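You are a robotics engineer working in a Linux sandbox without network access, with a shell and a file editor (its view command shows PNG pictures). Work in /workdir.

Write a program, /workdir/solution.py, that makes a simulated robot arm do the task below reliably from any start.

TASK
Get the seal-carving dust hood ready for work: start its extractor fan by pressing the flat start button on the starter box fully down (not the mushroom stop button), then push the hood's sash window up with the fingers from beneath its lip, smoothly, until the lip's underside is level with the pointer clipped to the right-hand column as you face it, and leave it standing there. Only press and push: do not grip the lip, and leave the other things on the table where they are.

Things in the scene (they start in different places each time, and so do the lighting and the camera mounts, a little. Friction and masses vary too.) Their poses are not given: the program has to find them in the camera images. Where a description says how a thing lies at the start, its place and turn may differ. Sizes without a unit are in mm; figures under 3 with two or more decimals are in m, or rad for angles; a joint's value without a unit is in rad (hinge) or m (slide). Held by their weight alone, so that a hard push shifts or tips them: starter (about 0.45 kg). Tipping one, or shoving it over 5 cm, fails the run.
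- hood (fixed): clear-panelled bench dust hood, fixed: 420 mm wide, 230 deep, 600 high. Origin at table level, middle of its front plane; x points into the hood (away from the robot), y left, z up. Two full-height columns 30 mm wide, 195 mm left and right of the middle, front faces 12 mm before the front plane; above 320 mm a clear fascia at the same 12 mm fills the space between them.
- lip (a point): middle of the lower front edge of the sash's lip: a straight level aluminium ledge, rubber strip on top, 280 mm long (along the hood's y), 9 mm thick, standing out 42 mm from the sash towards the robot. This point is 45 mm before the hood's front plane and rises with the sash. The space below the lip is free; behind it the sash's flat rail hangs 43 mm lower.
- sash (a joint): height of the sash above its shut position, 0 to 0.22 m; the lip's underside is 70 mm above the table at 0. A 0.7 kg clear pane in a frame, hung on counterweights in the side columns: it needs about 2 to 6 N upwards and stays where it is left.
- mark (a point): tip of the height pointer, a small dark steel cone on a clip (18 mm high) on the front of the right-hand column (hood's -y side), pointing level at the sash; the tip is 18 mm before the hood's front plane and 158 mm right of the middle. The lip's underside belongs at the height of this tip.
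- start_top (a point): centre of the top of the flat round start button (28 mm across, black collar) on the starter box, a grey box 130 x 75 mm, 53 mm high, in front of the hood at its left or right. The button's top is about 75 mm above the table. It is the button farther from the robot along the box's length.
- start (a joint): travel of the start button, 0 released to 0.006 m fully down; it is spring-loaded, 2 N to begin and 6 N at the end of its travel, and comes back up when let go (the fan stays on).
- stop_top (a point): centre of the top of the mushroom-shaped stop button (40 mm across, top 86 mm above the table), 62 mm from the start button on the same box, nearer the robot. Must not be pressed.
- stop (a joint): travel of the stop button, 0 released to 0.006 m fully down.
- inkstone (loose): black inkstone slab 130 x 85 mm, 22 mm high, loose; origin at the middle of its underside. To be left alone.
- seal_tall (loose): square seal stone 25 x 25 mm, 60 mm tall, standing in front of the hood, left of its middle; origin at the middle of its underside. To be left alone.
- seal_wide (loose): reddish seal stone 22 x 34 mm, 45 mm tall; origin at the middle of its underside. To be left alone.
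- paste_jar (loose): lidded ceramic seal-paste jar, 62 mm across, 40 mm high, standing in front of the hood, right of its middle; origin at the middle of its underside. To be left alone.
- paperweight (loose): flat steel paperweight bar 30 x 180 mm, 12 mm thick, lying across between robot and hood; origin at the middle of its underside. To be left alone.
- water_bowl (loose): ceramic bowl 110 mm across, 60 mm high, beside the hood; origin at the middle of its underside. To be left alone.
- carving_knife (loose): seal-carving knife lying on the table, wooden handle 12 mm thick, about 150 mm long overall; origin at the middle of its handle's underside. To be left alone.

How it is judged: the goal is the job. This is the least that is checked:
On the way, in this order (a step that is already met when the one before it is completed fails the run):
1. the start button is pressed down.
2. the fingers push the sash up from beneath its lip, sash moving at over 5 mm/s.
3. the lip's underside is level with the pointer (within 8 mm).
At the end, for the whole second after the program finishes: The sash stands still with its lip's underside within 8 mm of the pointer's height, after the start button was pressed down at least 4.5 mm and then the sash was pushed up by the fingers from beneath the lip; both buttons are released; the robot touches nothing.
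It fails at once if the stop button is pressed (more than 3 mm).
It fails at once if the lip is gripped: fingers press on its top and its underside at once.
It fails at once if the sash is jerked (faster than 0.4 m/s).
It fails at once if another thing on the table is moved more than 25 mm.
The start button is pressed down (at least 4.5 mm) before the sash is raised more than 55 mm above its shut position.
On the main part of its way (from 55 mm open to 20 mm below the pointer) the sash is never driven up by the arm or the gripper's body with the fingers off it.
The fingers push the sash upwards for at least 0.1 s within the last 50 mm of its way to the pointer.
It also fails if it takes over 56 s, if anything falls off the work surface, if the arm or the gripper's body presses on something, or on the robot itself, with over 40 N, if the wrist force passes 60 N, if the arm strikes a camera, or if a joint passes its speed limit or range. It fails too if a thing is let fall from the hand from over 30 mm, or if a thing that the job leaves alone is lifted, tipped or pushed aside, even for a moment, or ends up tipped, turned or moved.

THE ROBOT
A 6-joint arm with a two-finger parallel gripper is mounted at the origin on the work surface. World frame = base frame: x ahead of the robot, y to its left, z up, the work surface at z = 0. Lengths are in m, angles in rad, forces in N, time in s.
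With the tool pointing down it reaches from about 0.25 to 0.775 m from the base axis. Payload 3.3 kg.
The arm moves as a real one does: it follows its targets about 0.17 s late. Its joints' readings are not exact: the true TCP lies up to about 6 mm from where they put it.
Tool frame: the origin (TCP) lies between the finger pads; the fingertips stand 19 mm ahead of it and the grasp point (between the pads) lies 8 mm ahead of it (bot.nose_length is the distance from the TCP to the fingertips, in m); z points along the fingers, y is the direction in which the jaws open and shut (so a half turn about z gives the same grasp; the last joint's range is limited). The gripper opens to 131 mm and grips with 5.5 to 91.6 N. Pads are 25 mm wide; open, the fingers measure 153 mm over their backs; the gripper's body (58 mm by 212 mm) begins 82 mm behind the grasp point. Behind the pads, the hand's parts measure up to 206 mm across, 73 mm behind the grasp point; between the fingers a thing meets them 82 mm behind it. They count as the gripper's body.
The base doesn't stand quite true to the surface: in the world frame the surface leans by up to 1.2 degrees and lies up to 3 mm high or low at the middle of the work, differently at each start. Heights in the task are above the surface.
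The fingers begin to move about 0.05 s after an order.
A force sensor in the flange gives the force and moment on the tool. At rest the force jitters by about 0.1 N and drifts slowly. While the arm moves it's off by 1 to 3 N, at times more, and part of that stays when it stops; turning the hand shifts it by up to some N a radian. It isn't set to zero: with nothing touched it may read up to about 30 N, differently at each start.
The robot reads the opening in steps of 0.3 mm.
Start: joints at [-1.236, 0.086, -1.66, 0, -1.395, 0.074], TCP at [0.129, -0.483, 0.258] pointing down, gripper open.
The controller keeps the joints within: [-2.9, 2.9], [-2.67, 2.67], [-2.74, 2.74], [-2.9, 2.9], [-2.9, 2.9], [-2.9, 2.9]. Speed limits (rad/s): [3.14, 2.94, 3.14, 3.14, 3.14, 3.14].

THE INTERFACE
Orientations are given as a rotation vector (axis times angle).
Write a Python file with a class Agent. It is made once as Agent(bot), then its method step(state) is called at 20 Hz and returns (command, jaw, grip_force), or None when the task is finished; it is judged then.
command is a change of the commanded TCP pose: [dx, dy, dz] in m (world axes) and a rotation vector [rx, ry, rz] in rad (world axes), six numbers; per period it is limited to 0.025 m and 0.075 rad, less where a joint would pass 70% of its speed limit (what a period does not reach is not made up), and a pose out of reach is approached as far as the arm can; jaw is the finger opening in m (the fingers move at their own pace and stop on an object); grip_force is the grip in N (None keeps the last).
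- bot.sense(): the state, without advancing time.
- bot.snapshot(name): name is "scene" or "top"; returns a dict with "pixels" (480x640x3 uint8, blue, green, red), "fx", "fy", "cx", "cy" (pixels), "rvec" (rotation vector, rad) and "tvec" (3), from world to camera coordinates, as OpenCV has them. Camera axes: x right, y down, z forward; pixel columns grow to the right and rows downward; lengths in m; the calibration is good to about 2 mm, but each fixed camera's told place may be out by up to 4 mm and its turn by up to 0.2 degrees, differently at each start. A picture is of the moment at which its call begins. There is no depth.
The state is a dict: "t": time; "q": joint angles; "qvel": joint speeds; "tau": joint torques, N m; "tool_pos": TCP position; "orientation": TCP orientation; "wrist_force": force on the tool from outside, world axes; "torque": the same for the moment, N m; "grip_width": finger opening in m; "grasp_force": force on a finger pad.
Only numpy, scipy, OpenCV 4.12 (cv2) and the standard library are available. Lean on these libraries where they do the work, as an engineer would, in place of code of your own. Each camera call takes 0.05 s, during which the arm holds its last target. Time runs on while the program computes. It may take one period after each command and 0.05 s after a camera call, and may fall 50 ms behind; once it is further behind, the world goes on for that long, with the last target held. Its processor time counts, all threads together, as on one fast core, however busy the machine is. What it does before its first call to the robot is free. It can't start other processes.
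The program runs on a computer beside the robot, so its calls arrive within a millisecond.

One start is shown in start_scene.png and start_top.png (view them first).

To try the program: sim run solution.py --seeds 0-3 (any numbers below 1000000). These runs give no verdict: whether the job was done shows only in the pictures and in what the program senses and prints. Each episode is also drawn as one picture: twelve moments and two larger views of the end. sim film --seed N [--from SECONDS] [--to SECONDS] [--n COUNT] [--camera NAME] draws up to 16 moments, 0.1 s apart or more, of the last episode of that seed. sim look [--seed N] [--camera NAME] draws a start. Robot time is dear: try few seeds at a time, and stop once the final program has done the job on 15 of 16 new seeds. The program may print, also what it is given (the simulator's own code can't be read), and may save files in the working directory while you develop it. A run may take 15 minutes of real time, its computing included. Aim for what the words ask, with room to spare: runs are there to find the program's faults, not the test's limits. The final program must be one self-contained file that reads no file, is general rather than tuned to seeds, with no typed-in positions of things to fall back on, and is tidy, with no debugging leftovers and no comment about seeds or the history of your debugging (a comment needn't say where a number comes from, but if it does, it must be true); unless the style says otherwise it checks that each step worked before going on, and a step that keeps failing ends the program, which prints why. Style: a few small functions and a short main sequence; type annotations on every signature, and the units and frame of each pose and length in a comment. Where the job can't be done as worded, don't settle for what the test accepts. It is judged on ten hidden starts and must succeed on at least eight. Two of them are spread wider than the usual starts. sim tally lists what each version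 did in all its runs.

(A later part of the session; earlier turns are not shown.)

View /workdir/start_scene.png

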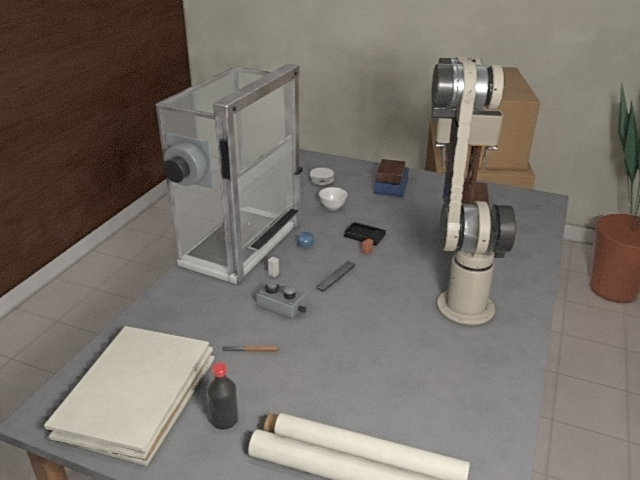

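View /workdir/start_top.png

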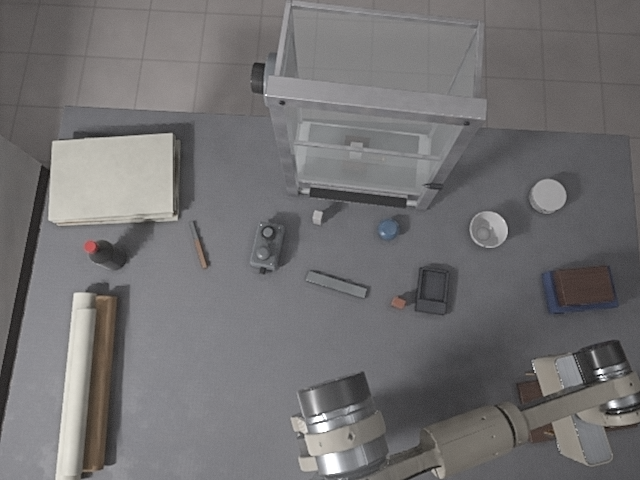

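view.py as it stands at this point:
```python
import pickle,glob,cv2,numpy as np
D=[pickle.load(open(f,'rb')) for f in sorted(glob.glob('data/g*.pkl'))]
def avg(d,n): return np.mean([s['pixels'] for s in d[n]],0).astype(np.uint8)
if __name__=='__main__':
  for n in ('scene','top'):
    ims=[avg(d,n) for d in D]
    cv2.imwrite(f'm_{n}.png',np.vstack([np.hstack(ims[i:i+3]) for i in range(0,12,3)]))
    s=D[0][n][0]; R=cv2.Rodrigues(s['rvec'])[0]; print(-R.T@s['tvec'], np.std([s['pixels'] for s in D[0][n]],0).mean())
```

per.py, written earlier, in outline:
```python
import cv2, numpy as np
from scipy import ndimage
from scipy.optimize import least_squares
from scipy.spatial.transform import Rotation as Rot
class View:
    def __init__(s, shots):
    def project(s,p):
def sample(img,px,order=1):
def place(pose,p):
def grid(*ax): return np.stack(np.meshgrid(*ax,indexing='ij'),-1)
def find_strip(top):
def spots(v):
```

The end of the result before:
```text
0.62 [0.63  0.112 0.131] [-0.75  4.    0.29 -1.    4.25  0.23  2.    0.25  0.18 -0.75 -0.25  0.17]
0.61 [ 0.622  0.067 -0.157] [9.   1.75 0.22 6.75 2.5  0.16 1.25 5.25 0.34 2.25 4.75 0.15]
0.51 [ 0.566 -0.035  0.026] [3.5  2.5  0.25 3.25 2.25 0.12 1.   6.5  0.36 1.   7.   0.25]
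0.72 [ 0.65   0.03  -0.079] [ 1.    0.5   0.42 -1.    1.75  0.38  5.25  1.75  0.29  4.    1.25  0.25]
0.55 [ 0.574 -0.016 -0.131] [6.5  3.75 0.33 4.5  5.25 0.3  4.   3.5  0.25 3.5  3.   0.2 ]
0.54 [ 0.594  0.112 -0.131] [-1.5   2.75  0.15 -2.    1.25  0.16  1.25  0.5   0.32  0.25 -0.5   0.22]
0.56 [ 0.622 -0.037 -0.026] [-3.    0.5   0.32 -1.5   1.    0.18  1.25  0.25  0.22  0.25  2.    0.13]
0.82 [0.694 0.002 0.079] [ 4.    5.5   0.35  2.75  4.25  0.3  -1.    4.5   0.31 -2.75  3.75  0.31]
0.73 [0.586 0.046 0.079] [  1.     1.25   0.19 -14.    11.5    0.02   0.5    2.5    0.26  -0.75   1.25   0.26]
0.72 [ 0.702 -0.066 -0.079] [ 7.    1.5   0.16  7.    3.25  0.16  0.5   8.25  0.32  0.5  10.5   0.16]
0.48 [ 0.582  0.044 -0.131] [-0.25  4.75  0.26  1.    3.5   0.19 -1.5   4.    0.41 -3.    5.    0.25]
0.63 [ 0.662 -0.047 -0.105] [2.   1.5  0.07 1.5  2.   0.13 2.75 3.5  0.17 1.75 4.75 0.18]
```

```bash
cd /workdir; cat >> per.py <<'E'
def hood_edges(G):
    W,xb,H,Hb,xf,Wc,Wi=G
    both=[((xf,-W,H),(xf,W,H)),((xb,-W,H),(xb,W,H)),((xf,-W,H),(xb,-W,H)),((xf,W,H),(xb,W,H)),
      ((xf,-.16,Hb),(xf,.16,Hb)),((-.012,Wc,.02),(-.012,Wc,.55)),((-.012,-Wc,.02),(-.012,-Wc,.55)),((-.012,Wi,.1),(-.012,Wi,.55)),((-.012,-Wi,.1),(-.012,-Wi,.55))]
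    return np.array(both)
G0=np.array([.21,.031,.6,.566,-.012,.21,.18])
def pieces(edges,counts):
    out=[]
    for (a,b),n in zip(edges,counts):
        t=(np.arange(n)[:,None]+np.linspace(.15,.85,8))/n
        out.append(a+t[...,None]*(b-a))
    return np.concatenate(out)
CNT=[5,5,1,1,4,6,6,5,5]
def normals(px):
    d=px[:,-1]-px[:,0];d/=np.linalg.norm(d,axis=1,keepdims=True);return d[:,::-1]*[1,-1]
def grads(v):
    if not hasattr(v,'g'): v.g=[ndimage.gaussian_filter(v.grey,.8,order=o) for o in((0,1),(1,0))]
    return v.g
def edge_score(v,px,n):
    gx,gy=grads(v)
    return np.abs((sample(gx,px).mean(-1)*n[:,0]+sample(gy,px).mean(-1)*n[:,1]))
def snap(v,pts,reach):
    px=v.project(pts);n=normals(px);o=np.arange(-reach,reach+.01,.1)
    r=edge_score(v,px[None]+o[:,None,None,None]*n[None,:,None],n)
    i=r.argmax(0);ok=(i>0)&(i<len(o)-1)
    return px.mean(1)+o[i,None]*n,n,ok*np.minimum(r.max(0)/.05,1)
def coarse(V,pose,pts):
    best=(-9,)
    sh=grid(np.arange(-.012,.0361,.003),np.arange(-.018,.0181,.003),[0]).reshape(-1,3)*[-1,1,1]
    for dy in np.radians(np.arange(-3,3.1,.5)):
        w=place(pose+[0,0,0,0,0,dy],pts[:,::2]);sc=0
        for v in V:
            n=normals(v.project(w));sc=sc+np.sqrt(edge_score(v,v.project(w[None]+sh[:,None,None]),n)).sum(1)
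        i=sc.argmax();best=max(best,(sc[i],*sh[i],0,0,dy))
    return pose+best[1:]
PRI=np.array([np.inf,np.inf,.005,.012,.012,np.inf,1.2,1.2,1.2,1.2])
def resid(x,V,obs,pts):
    r=[]
    for k,(v,(q,n,w)) in enumerate(zip(V,obs)):
        v.shift=x[6+2*k:8+2*k]
        e=((v.project(place(x,pts.mean(1)))-q)*n).sum(1)/.4
        r.append(w*e/np.sqrt(np.sqrt(1+e**2)) )
    return np.concatenate(r+[x/PRI])
def refine(V,pose,pts,sched=(3.5,2.5,2,1.5,1.5)):
    x=np.r_[pose,0,0,0,0][:10]
    for reach in sched:
        obs=[snap(v,place(x,pts),reach) for v in V]
        r=least_squares(resid,x,args=(V,obs,pts),x_scale=[.003]*6+[1]*4);x=r.x
    resid(x,V,obs,pts)
    return x,obs,r.cost
E
cat > t2.py <<'E'
from view import *;from per import *
import time
np.set_printoptions(suppress=True,linewidth=200)
pts=pieces(hood_edges(G0),CNT);res=[];ims=[];ims2=[]
for d in D:
    t=time.time();V=[View(d[n]) for n in('scene','top')]
    s,p=find_strip(V[1]);p2=coarse(V,p,pts);x,obs,c=refine(V,p2,pts);print((p2-p)[[0,1,5]].round(3),x.round(3),round(c,1),round(time.time()-t,2))
    res.append((V,x,obs))
    for v,L in zip(V,(ims,ims2)):
        g=grid([-.012],np.arange(.25,-.25,-.0015),np.arange(.65,-.03,-.0015))[0].transpose(1,0,2)
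        px=v.project(place(x,g)).astype(np.float32);im=cv2.remap(v.bgr,px,None,cv2.INTER_CUBIC);L.append(im*110/im.mean())
pickle.dump(res,open('fit.pkl','wb'))
def mark(im):
    im=im.copy()
    for y in(.21,.18,-.18,-.21):
        c=int(round((.25-y)/.0015));im[::6,c]=(0,0,255)
    for z in(.6,.566,0):
        c=int(round((.65-z)/.0015));im[c,::6]=(0,0,255)
    return im
cv2.imwrite('a.png',np.vstack([np.hstack([mark(i) for i in L[k:k+6]]) for L in(ims,ims2) for k in (0,6)]))
cv2.imwrite('b.png',np.hstack([cv2.resize(mark(np.mean(L,0)),None,fx=2.5,fy=2.5) for L in(ims,ims2)]))
E
python3 t2.py
```

View /workdir/a.png

View /workdir/b.png

```text
[0. 0. 0.] [ 0.628  0.113 -0.009  0.003  0.012  0.133 -0.161  1.679 -0.174  0.219] 28.3 0.29
[-0.024  0.006  0.009] [ 0.597  0.078 -0.004  0.013  0.004 -0.145 -0.5   -0.205 -0.252  0.402] 20.5 0.31
[-0.015 -0.003  0.   ] [ 0.57  -0.034 -0.004  0.003 -0.027  0.025 -0.651  0.186  0.121  0.526] 18.3 0.3
[-0.003 -0.    -0.026] [ 0.653  0.03  -0.01   0.014 -0.001 -0.07  -1.272 -0.485 -0.364  1.142] 27.0 0.28
[-0.006 -0.003  0.   ] [ 0.574 -0.018  0.004  0.009 -0.014 -0.13   0.487 -3.232 -1.026  0.08 ] 30.9 0.3
[ 0.     0.    -0.009] [ 0.594  0.109 -0.006 -0.01   0.006 -0.134 -1.236  0.417  0.248  0.77 ] 19.6 0.26
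[ 0.    -0.    -0.026] [ 0.622 -0.037 -0.003 -0.002  0.004 -0.038 -1.735 -0.126  0.357  1.377] 21.4 0.28
[-0.009  0.003  0.   ] [ 0.681  0.    -0.01  -0.008  0.013  0.083  0.956  1.632 -0.387 -0.663] 25.3 0.27
[-0.003 -0.     0.009] [ 0.587  0.045 -0.005 -0.006 -0.002  0.083 -0.037 -0.713 -0.187  0.526] 18.6 0.28
[-0.021  0.006 -0.009] [ 0.693 -0.062 -0.005  0.013 -0.014 -0.087  0.38   0.829 -0.514 -0.229] 21.8 0.28
[-0.006  0.006 -0.052] [ 0.581  0.044 -0.01  -0.01  -0.006 -0.143 -1.232  0.659  0.146  0.961] 27.9 0.29
[-0.006  0.    -0.017] [ 0.656 -0.047 -0.007  0.005  0.006 -0.113 -0.585  0.125 -0.326  0.811] 22.3 0.27
[ WARN:0@4.335] global loadsave.cpp:1063 imwrite_ Unsupported depth image for selected encoder is fallbacked to CV_8U.
```

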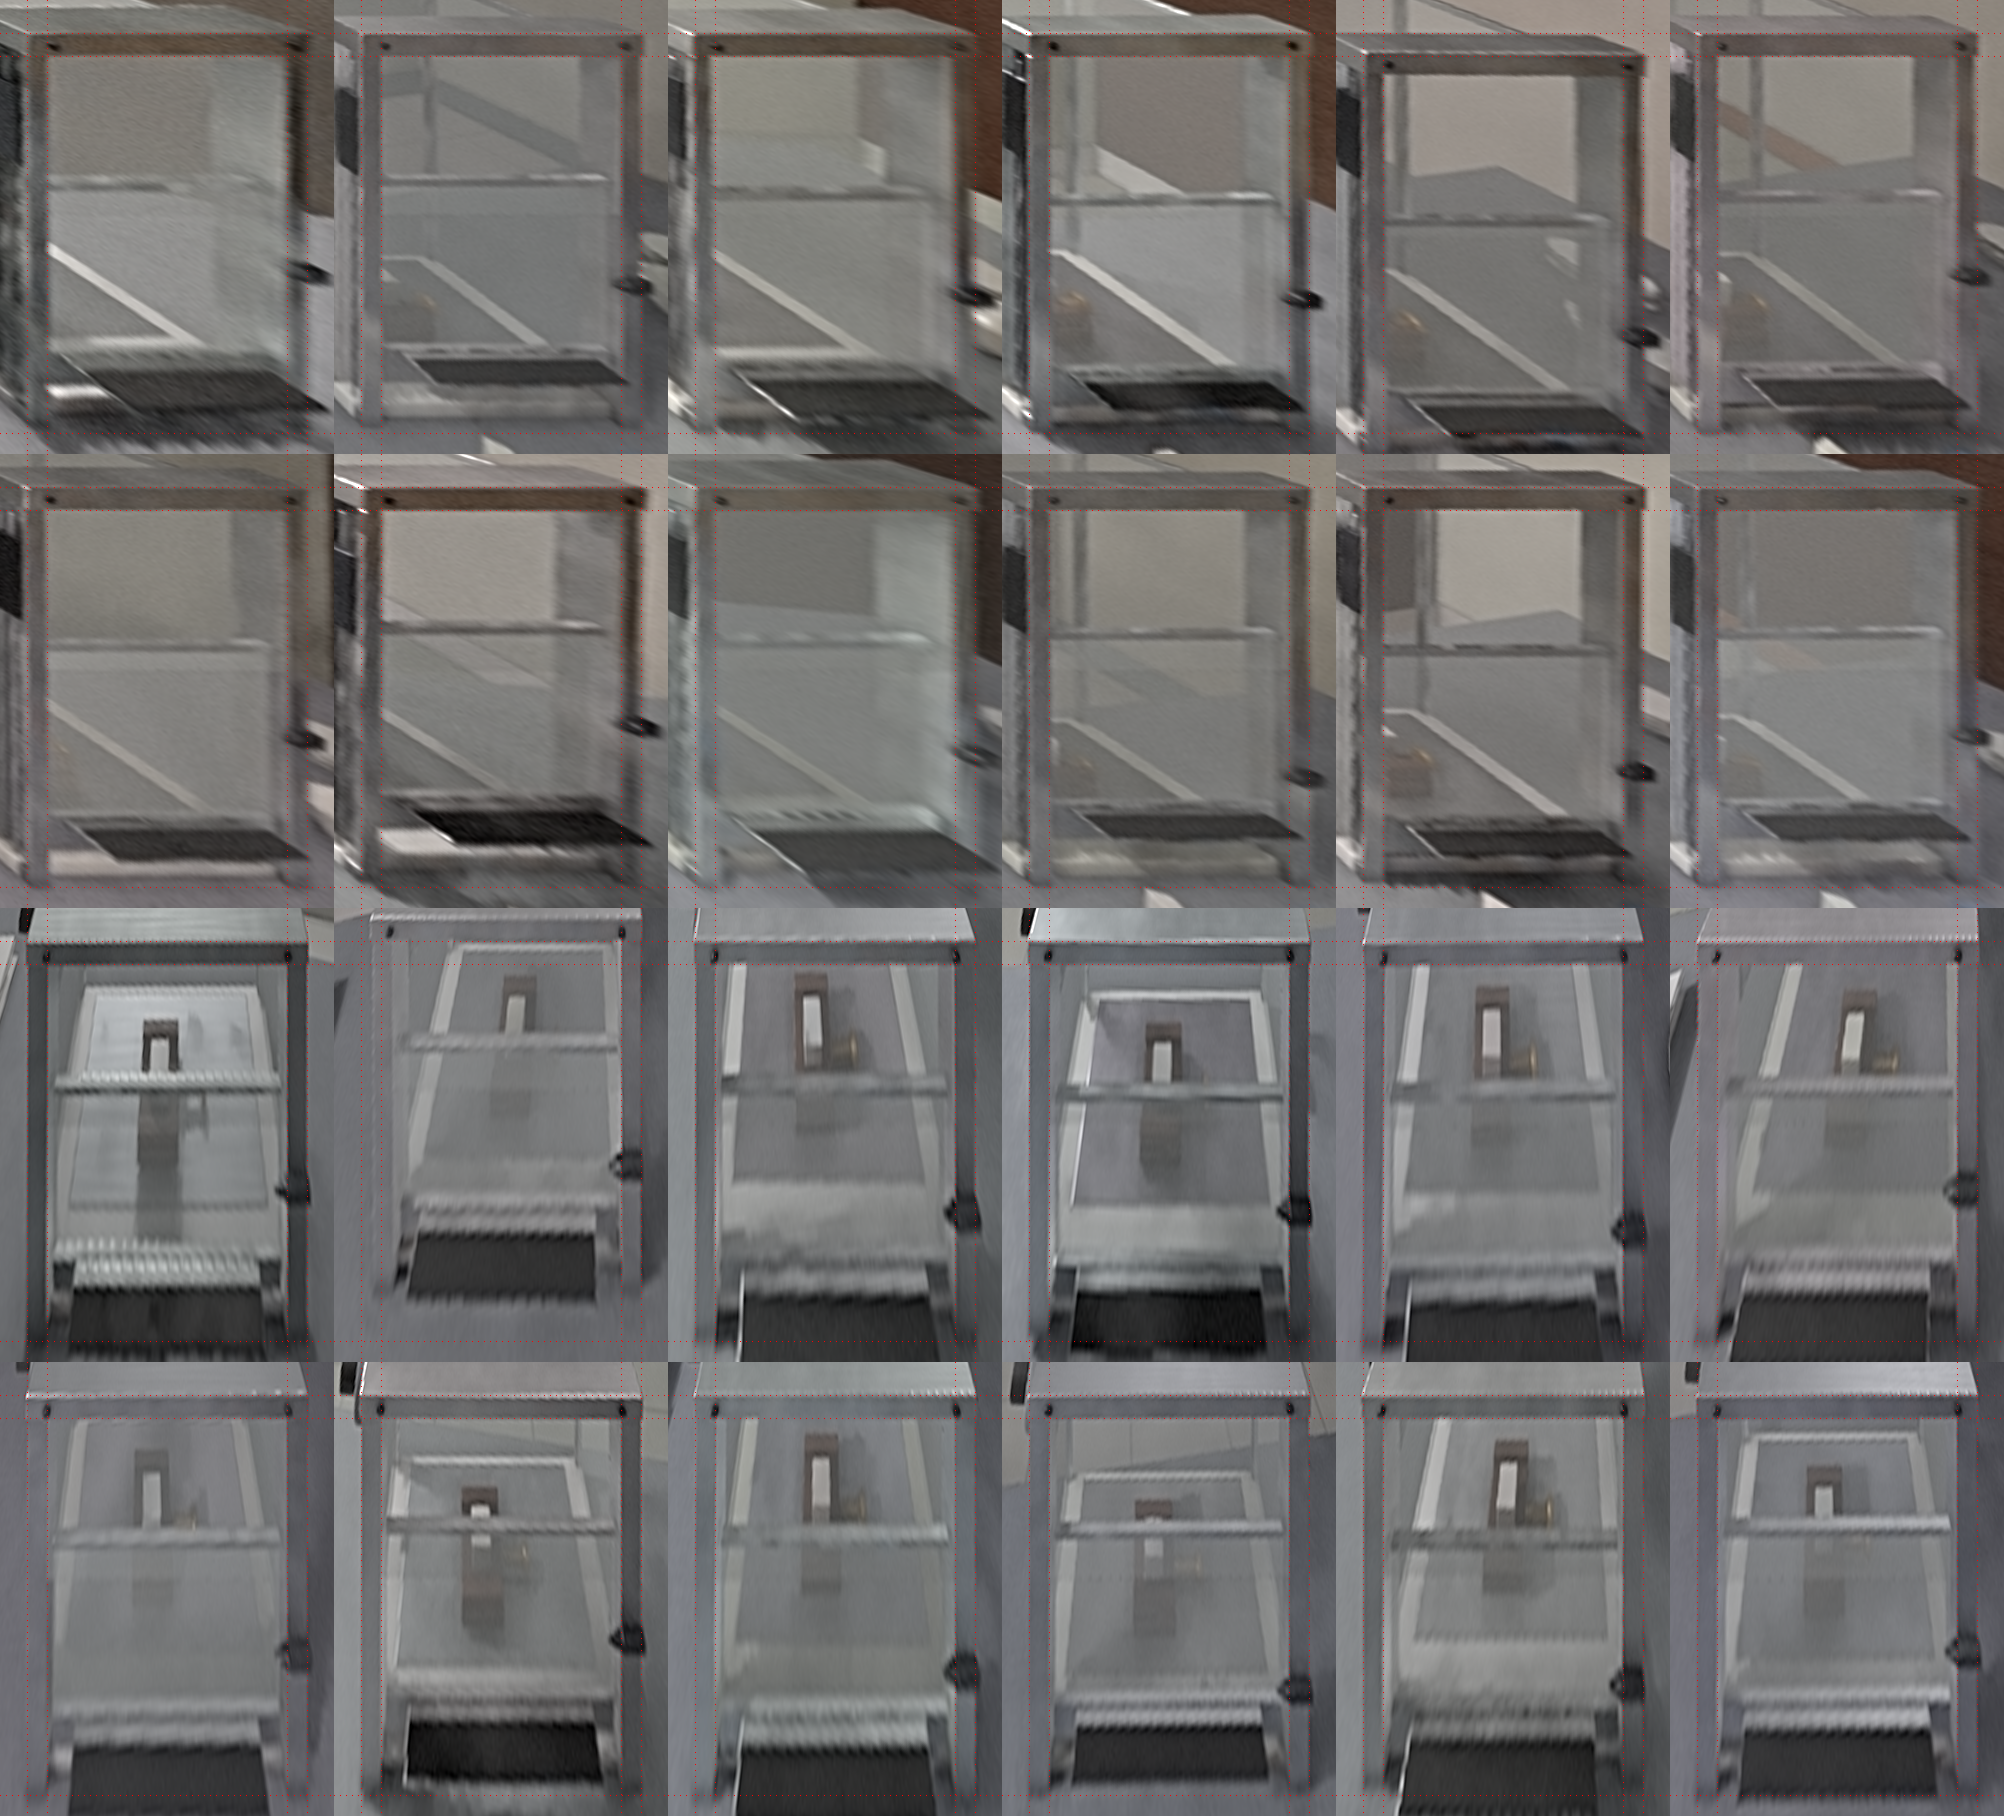

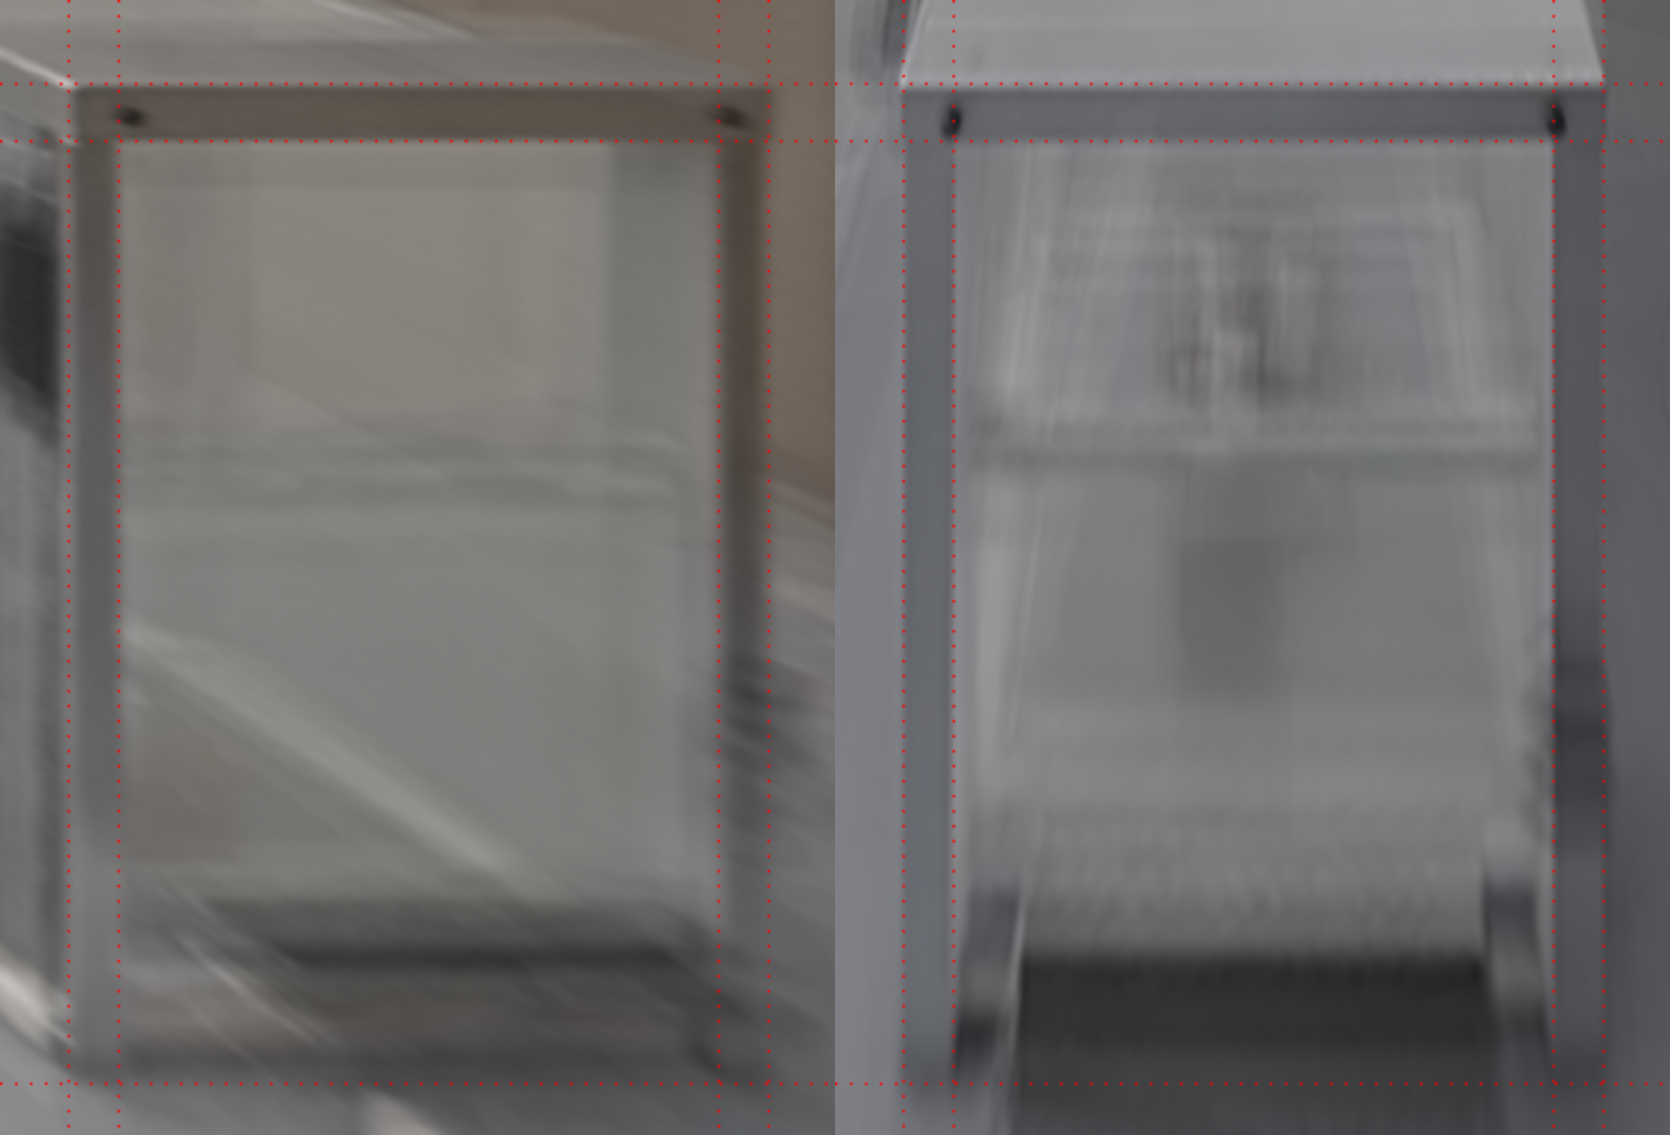

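```bash
cd /workdir; cat > per2.py <<'E'
from per import View,sample,place,grid,find_strip,pieces,normals,grads,edge_score,snap
import cv2, numpy as np
from scipy.optimize import least_squares
G0=dict(W=.21,xb=.030,H=.6,Hb=.566,xf=-.014,Wc=.21,Wi=.18,sf=-.044,sb=-.015,sw=.138)
def model(G,h):
    W,xb,H,Hb,xf,Wc,Wi,sf,sb,sw=G
    z=h+.0095
    E=[((xf,-W,H),(xf,W,H)),((xb,-W,H),(xb,W,H)),((xf,-W,H),(xb,-W,H)),((xf,W,H),(xb,W,H)),
      ((xf,-.16,Hb),(xf,.16,Hb)),((-.012,Wc,.02),(-.012,Wc,.55)),((-.012,-Wc,.02),(-.012,-Wc,.55)),((-.012,Wi,.1),(-.012,Wi,.55)),((-.012,-Wi,.1),(-.012,-Wi,.55)),
      ((sf,-sw,z),(sf,sw,z)),((sb,-sw,z),(sb,sw,z)),((sf,-sw,z),(sb,-sw,z)),((sf,sw,z),(sb,sw,z))]
    return pieces(np.array(E),CNT)
CNT=[5,5,1,1,4,6,6,5,5,4,4,1,1]
NH=16;NL=10
SCREWS=np.array([[-.016,.18,.583],[-.016,-.18,.583]])
def header(V,pose,G):
    pts=model(G,.08)[:NH,::2]
    sh=grid(np.arange(-14,14.1,.7),np.arange(-14,14.1,.7)).reshape(-1,2)
    ring=np.zeros((7,7),np.uint8);cv2.circle(ring,(3,3),3,1)
    S=[]
    for v in V:
        sp=cv2.GaussianBlur(v.grey,(0,0),.8);S.append(np.maximum(cv2.erode(sp,ring)-sp,0))
    best=(-1,)
    for dy in np.radians(np.arange(-3,3.1,1)):
        p=pose+[0,0,0,0,0,dy];tot=0;out=[]
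        for v,s in zip(V,S):
            px=v.project(place(p,pts));sx=v.project(place(p,SCREWS))
            sc=np.sqrt(edge_score(v,px+sh[:,None,None],normals(px))).sum(1)+2*np.sqrt(sample(s,sx+sh[:,None])).sum(1)
            tot+=sc.max();out.append(sx+sh[sc.argmax()])
        if tot>best[0]:best=(tot,p,out)
    _,p,out=best
    def f(x):
        r=[x/PRI[:10],(x-np.r_[p,0,0,0,0])[[0,1,5]]/[.008,.003,.02]]
        for k,v in enumerate(V):
            r.append((v.project(place(x,SCREWS))+x[6+2*k:8+2*k]-out[k]).ravel()/.7)
        return np.concatenate(r)
    return least_squares(f,np.r_[p,0,0,0,0],x_scale=[.003]*6+[1]*4).x
PRI=np.array([np.inf,np.inf,.006,.012,.012,np.inf,1.2,1.2,1.2,1.2,np.inf])
def errs(x,V,obs,G):
    r=[];pts=model(G,x[10])
    for k,(v,(q,n,w)) in enumerate(zip(V,obs)):
        v.shift=x[6+2*k:8+2*k]
        r.append(((v.project(place(x,pts.mean(1)))-q)*n).sum(1))
    return np.array(r)
def resid(x,V,obs,G):
    e=errs(x,V,obs,G)/.4;w=np.array([o[2] for o in obs])
    return np.r_[(w*e/(1+e**2)**.25).ravel(),x/PRI]
def lip_h(V,x,G):
    hs=np.arange(.055,.3,.001);sc=0
    pts=place(x,model(G,0)[-NL:][None]+hs[:,None,None,None]*[0,0,1])
    for v in V:
        px=v.project(pts);sc=sc+np.sqrt(edge_score(v,px,normals(px[0]))).sum(1)
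    return hs[sc.argmax()]
def refine(V,x,G,sched=(2.5,2,1.5,1.5)):
    for reach in sched:
        obs=[snap(v,place(x,model(G,x[10])),reach) for v in V]
        r=least_squares(resid,x,args=(V,obs,G),x_scale=[.003]*6+[1]*4+[.003]);x=r.x
    resid(x,V,obs,G)
    return x,obs,r.cost
E
cat > t3.py <<'E'
from view import *;from per2 import *
import time
np.set_printoptions(suppress=True,linewidth=220)
G=np.array(list(G0.values()));res=[]
for d in D:
    t=time.time();V=[View(d[n]) for n in('scene','top')]
    s,p=find_strip(V[1]);x0=header(V,p,G)
    for k in(0,1):V[k].shift=x0[6+2*k:8+2*k]
    x0=np.r_[x0,lip_h(V,x0,G)]
    x,obs,c=refine(V,x0,G);print((x-x0).round(3)[[0,1,2,3,4,5,10]],x.round(3),round(c,1),round(time.time()-t,2))
    res.append([V,x,obs])
for it in range(2):
    f=lambda z:np.concatenate([resid(z[10+11*i:21+11*i],r[0],r[2],z[:10]) for i,r in enumerate(res)]+[(z[:10]-list(G0.values()))/.002])
    z=least_squares(f,np.concatenate([G]+[r[1] for r in res]),x_scale='jac',max_nfev=8).x;G=z[:10];print(dict(zip(G0,(G*1000).round(1))))
    for i,r in enumerate(res): r[1],r[2],c=refine(r[0],z[10+11*i:21+11*i],G,(1.5,))
for r in res:print(r[1].round(3))
E=np.array([errs(r[1],r[0],r[2],G) for r in res]);print(np.median(E,0).round(1));print(np.std(E,0).round(1))
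pickle.dump((res,G),open('fit.pkl','wb'))
ims=[[],[]]
for V,x,_ in res:
    for v,L in zip(V,ims):
        g=grid([-.012],np.arange(.25,-.25,-.0015),np.arange(.65,-.03,-.0015))[0].transpose(1,0,2)
        px=v.project(place(x,g)).astype(np.float32);im=cv2.remap(v.bgr,px,None,cv2.INTER_CUBIC);L.append(im*110/im.mean())
def mark(im):
    im=im.copy()
    for y in(.21,.18,-.18,-.21):
        c=int(round((.25-y)/.0015));im[::6,c]=(0,0,255)
    for z in(.6,.566,0):
        c=int(round((.65-z)/.0015));im[c,::6]=(0,0,255)
    return im
cv2.imwrite('a.png',np.vstack([np.hstack([mark(i) for i in L[k:k+6]]) for L in ims for k in (0,6)]))
E
python3 t3.py
```

View /workdir/a.png

```text
[-0.003 -0.001 -0.001  0.003  0.01   0.002  0.018] [ 0.628  0.112 -0.007  0.002  0.013  0.133  0.001  1.859 -0.31   0.329  0.08 ] 34.9 0.49
[-0.006  0.003  0.001  0.004  0.01   0.01   0.009] [ 0.609  0.069 -0.002  0.008  0.003 -0.147  2.272  1.476 -0.8   -1.425  0.101] 30.9 0.32
[ 0.008  0.002  0.001  0.001 -0.014 -0.001 -0.021] [ 0.569 -0.034 -0.003  0.003 -0.022  0.024 -0.572  0.346  0.199  0.546  0.077] 23.4 0.33
[ 0.002  0.002 -0.001  0.01  -0.002  0.009 -0.003] [ 0.652  0.03  -0.007  0.014 -0.    -0.069 -1.372 -0.096 -0.2    0.468  0.071] 29.9 0.33
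[-0.     0.003  0.001  0.007  0.002  0.007  0.003] [ 0.57  -0.015 -0.006  0.013 -0.    -0.124  1.233  3.357 -0.285 -0.864  0.076] 32.4 0.36
[-0.003 -0.002 -0.001 -0.011  0.006 -0.002  0.006] [ 0.593  0.11  -0.005 -0.01   0.009 -0.133 -1.017  0.451  0.281  0.873  0.076] 26.2 0.34
[-0.004  0.001 -0.    -0.001  0.008  0.006  0.009] [ 0.619 -0.036 -0.003 -0.     0.01  -0.038 -1.871  0.005  0.314  1.164  0.084] 28.5 0.34
[-0.009 -0.004 -0.003 -0.004  0.02  -0.01   0.017] [ 0.68   0.001 -0.008 -0.008  0.016  0.083  1.     1.806 -0.32  -0.777  0.109] 23.3 0.31
[-0.002 -0.002 -0.003 -0.002  0.007  0.007  0.006] [ 0.584  0.045 -0.005 -0.002  0.006  0.086  0.057 -0.85  -0.576  0.607  0.086] 15.2 0.34
[-0.002  0.006  0.001  0.009  0.002  0.009  0.002] [ 0.691 -0.061 -0.004  0.012 -0.009 -0.087  0.508  0.768 -0.301 -0.513  0.104] 29.4 0.34
[ 0.001 -0.    -0.001 -0.008 -0.    -0.011 -0.   ] [ 0.58   0.045 -0.007 -0.01  -0.005 -0.143 -1.202  1.221  0.47   0.483  0.08 ] 34.4 0.34
[-0.006  0.001 -0.003  0.002  0.015 -0.009  0.014] [ 0.654 -0.048 -0.007  0.005  0.012 -0.113 -0.403 -0.019 -0.48   0.84   0.104] 31.0 0.34
{'W': np.float64(212.3), 'xb': np.float64(29.4), 'H': np.float64(596.3), 'Hb': np.float64(564.2), 'xf': np.float64(-15.0), 'Wc': np.float64(210.5), 'Wi': np.float64(181.0), 'sf': np.float64(-46.5), 'sb': np.float64(-15.6), 'sw': np.float64(137.6)}
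{'W': np.float64(212.6), 'xb': np.float64(29.6), 'H': np.float64(596.3), 'Hb': np.float64(564.2), 'xf': np.float64(-14.9), 'Wc': np.float64(210.4), 'Wi': np.float64(181.0), 'sf': np.float64(-46.7), 'sb': np.float64(-15.8), 'sw': np.float64(137.4)}
[ 0.63   0.111 -0.007  0.001  0.016  0.135  0.9    0.74  -0.786  1.291  0.086]
[ 0.611  0.07  -0.001  0.01   0.003 -0.145  2.747  0.962 -0.705 -1.576  0.099]
[ 0.57  -0.033 -0.001  0.002 -0.022  0.023 -0.352 -0.221  0.573  0.33   0.074]
[ 0.652  0.031 -0.006  0.014  0.    -0.069 -1.229 -0.777 -0.073  0.008  0.069]
[ 0.572 -0.015 -0.004  0.012 -0.002 -0.124  1.624  3.126 -0.118 -0.773  0.073]
[ 0.595  0.11  -0.004 -0.008  0.009 -0.132 -0.722 -0.265  0.032  0.644  0.073]
[ 0.62  -0.035 -0.001 -0.001  0.01  -0.037 -1.562 -0.789  0.71   0.811  0.08 ]
[ 0.682  0.001 -0.007 -0.008  0.015  0.083  1.207  1.284 -0.254 -0.929  0.106]
[ 0.586  0.045 -0.004 -0.003  0.004  0.085  0.554 -1.36  -0.457  0.749  0.083]
[ 0.693 -0.061 -0.003  0.013 -0.009 -0.085  1.006  0.068 -0.063 -0.584  0.101]
[ 0.583  0.046 -0.005 -0.009 -0.006 -0.142 -0.729  0.521  0.383  0.438  0.076]
[ 0.655 -0.047 -0.006  0.005  0.012 -0.112  0.029 -0.73  -0.226  0.614  0.101]
[[-0.3 -0.2 -0.  -0.1 -0.1  0.2  0.2  0.2  0.2  0.4  0.1 -0.2 -0.1  0.  -0.1  0.  -0.6 -0.7  0.1 -0.  -0.9 -1.  -0.1 -0.1  0.7 -0.3 -0.1 -0.1  0.1  0.1  0.2  0.2  0.3  0.   0.2  0.1  0.2  0.3 -0.  -0.3 -0.2 -0.2 -0.
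   0.   0.1  0.1  0.1  0. ]
 [ 0.1  0.2  0.1 -0.  -0.1 -0.  -0.1 -0.3  0.  -0.5 -0.2 -0.5 -0.  -0.   0.   0.  -0.1 -0.   0.   0.1  0.2  0.2 -0.1  0.3  0.7 -0.   0.  -0.  -0.2 -0.1 -0.   0.   0.2 -0.  -0.   0.   0.   0.1 -0.   0.1 -0.  -0.  -0.
  -0.  -0.1 -0.   0.   0.1]]
[[0.5 0.3 0.2 0.2 0.2 0.4 0.7 0.2 0.3 0.7 0.2 0.6 0.1 0.2 0.2 0.2 1.  0.6 0.7 0.9 0.3 0.3 0.6 0.8 1.1 0.4 0.5 0.4 0.4 0.2 0.3 0.3 0.3 0.5 0.3 0.2 0.3 0.2 0.3 0.4 0.6 0.7 0.1 0.1 0.1 0.2 0.2 0.2]
 [0.4 0.3 0.3 0.1 0.2 0.3 0.3 0.7 0.8 0.6 0.3 0.6 0.2 0.3 0.3 0.3 0.5 0.4 0.3 0.4 0.5 0.3 0.2 0.6 1.  0.2 0.3 0.2 0.1 0.1 0.1 0.2 0.2 0.2 0.2 0.1 0.2 0.2 0.3 0.2 0.3 0.2 0.2 0.1 0.1 0.1 0.2 0.2]]
[ WARN:0@11.198] global loadsave.cpp:1063 imwrite_ Unsupported depth image for selected encoder is fallbacked to CV_8U.
```

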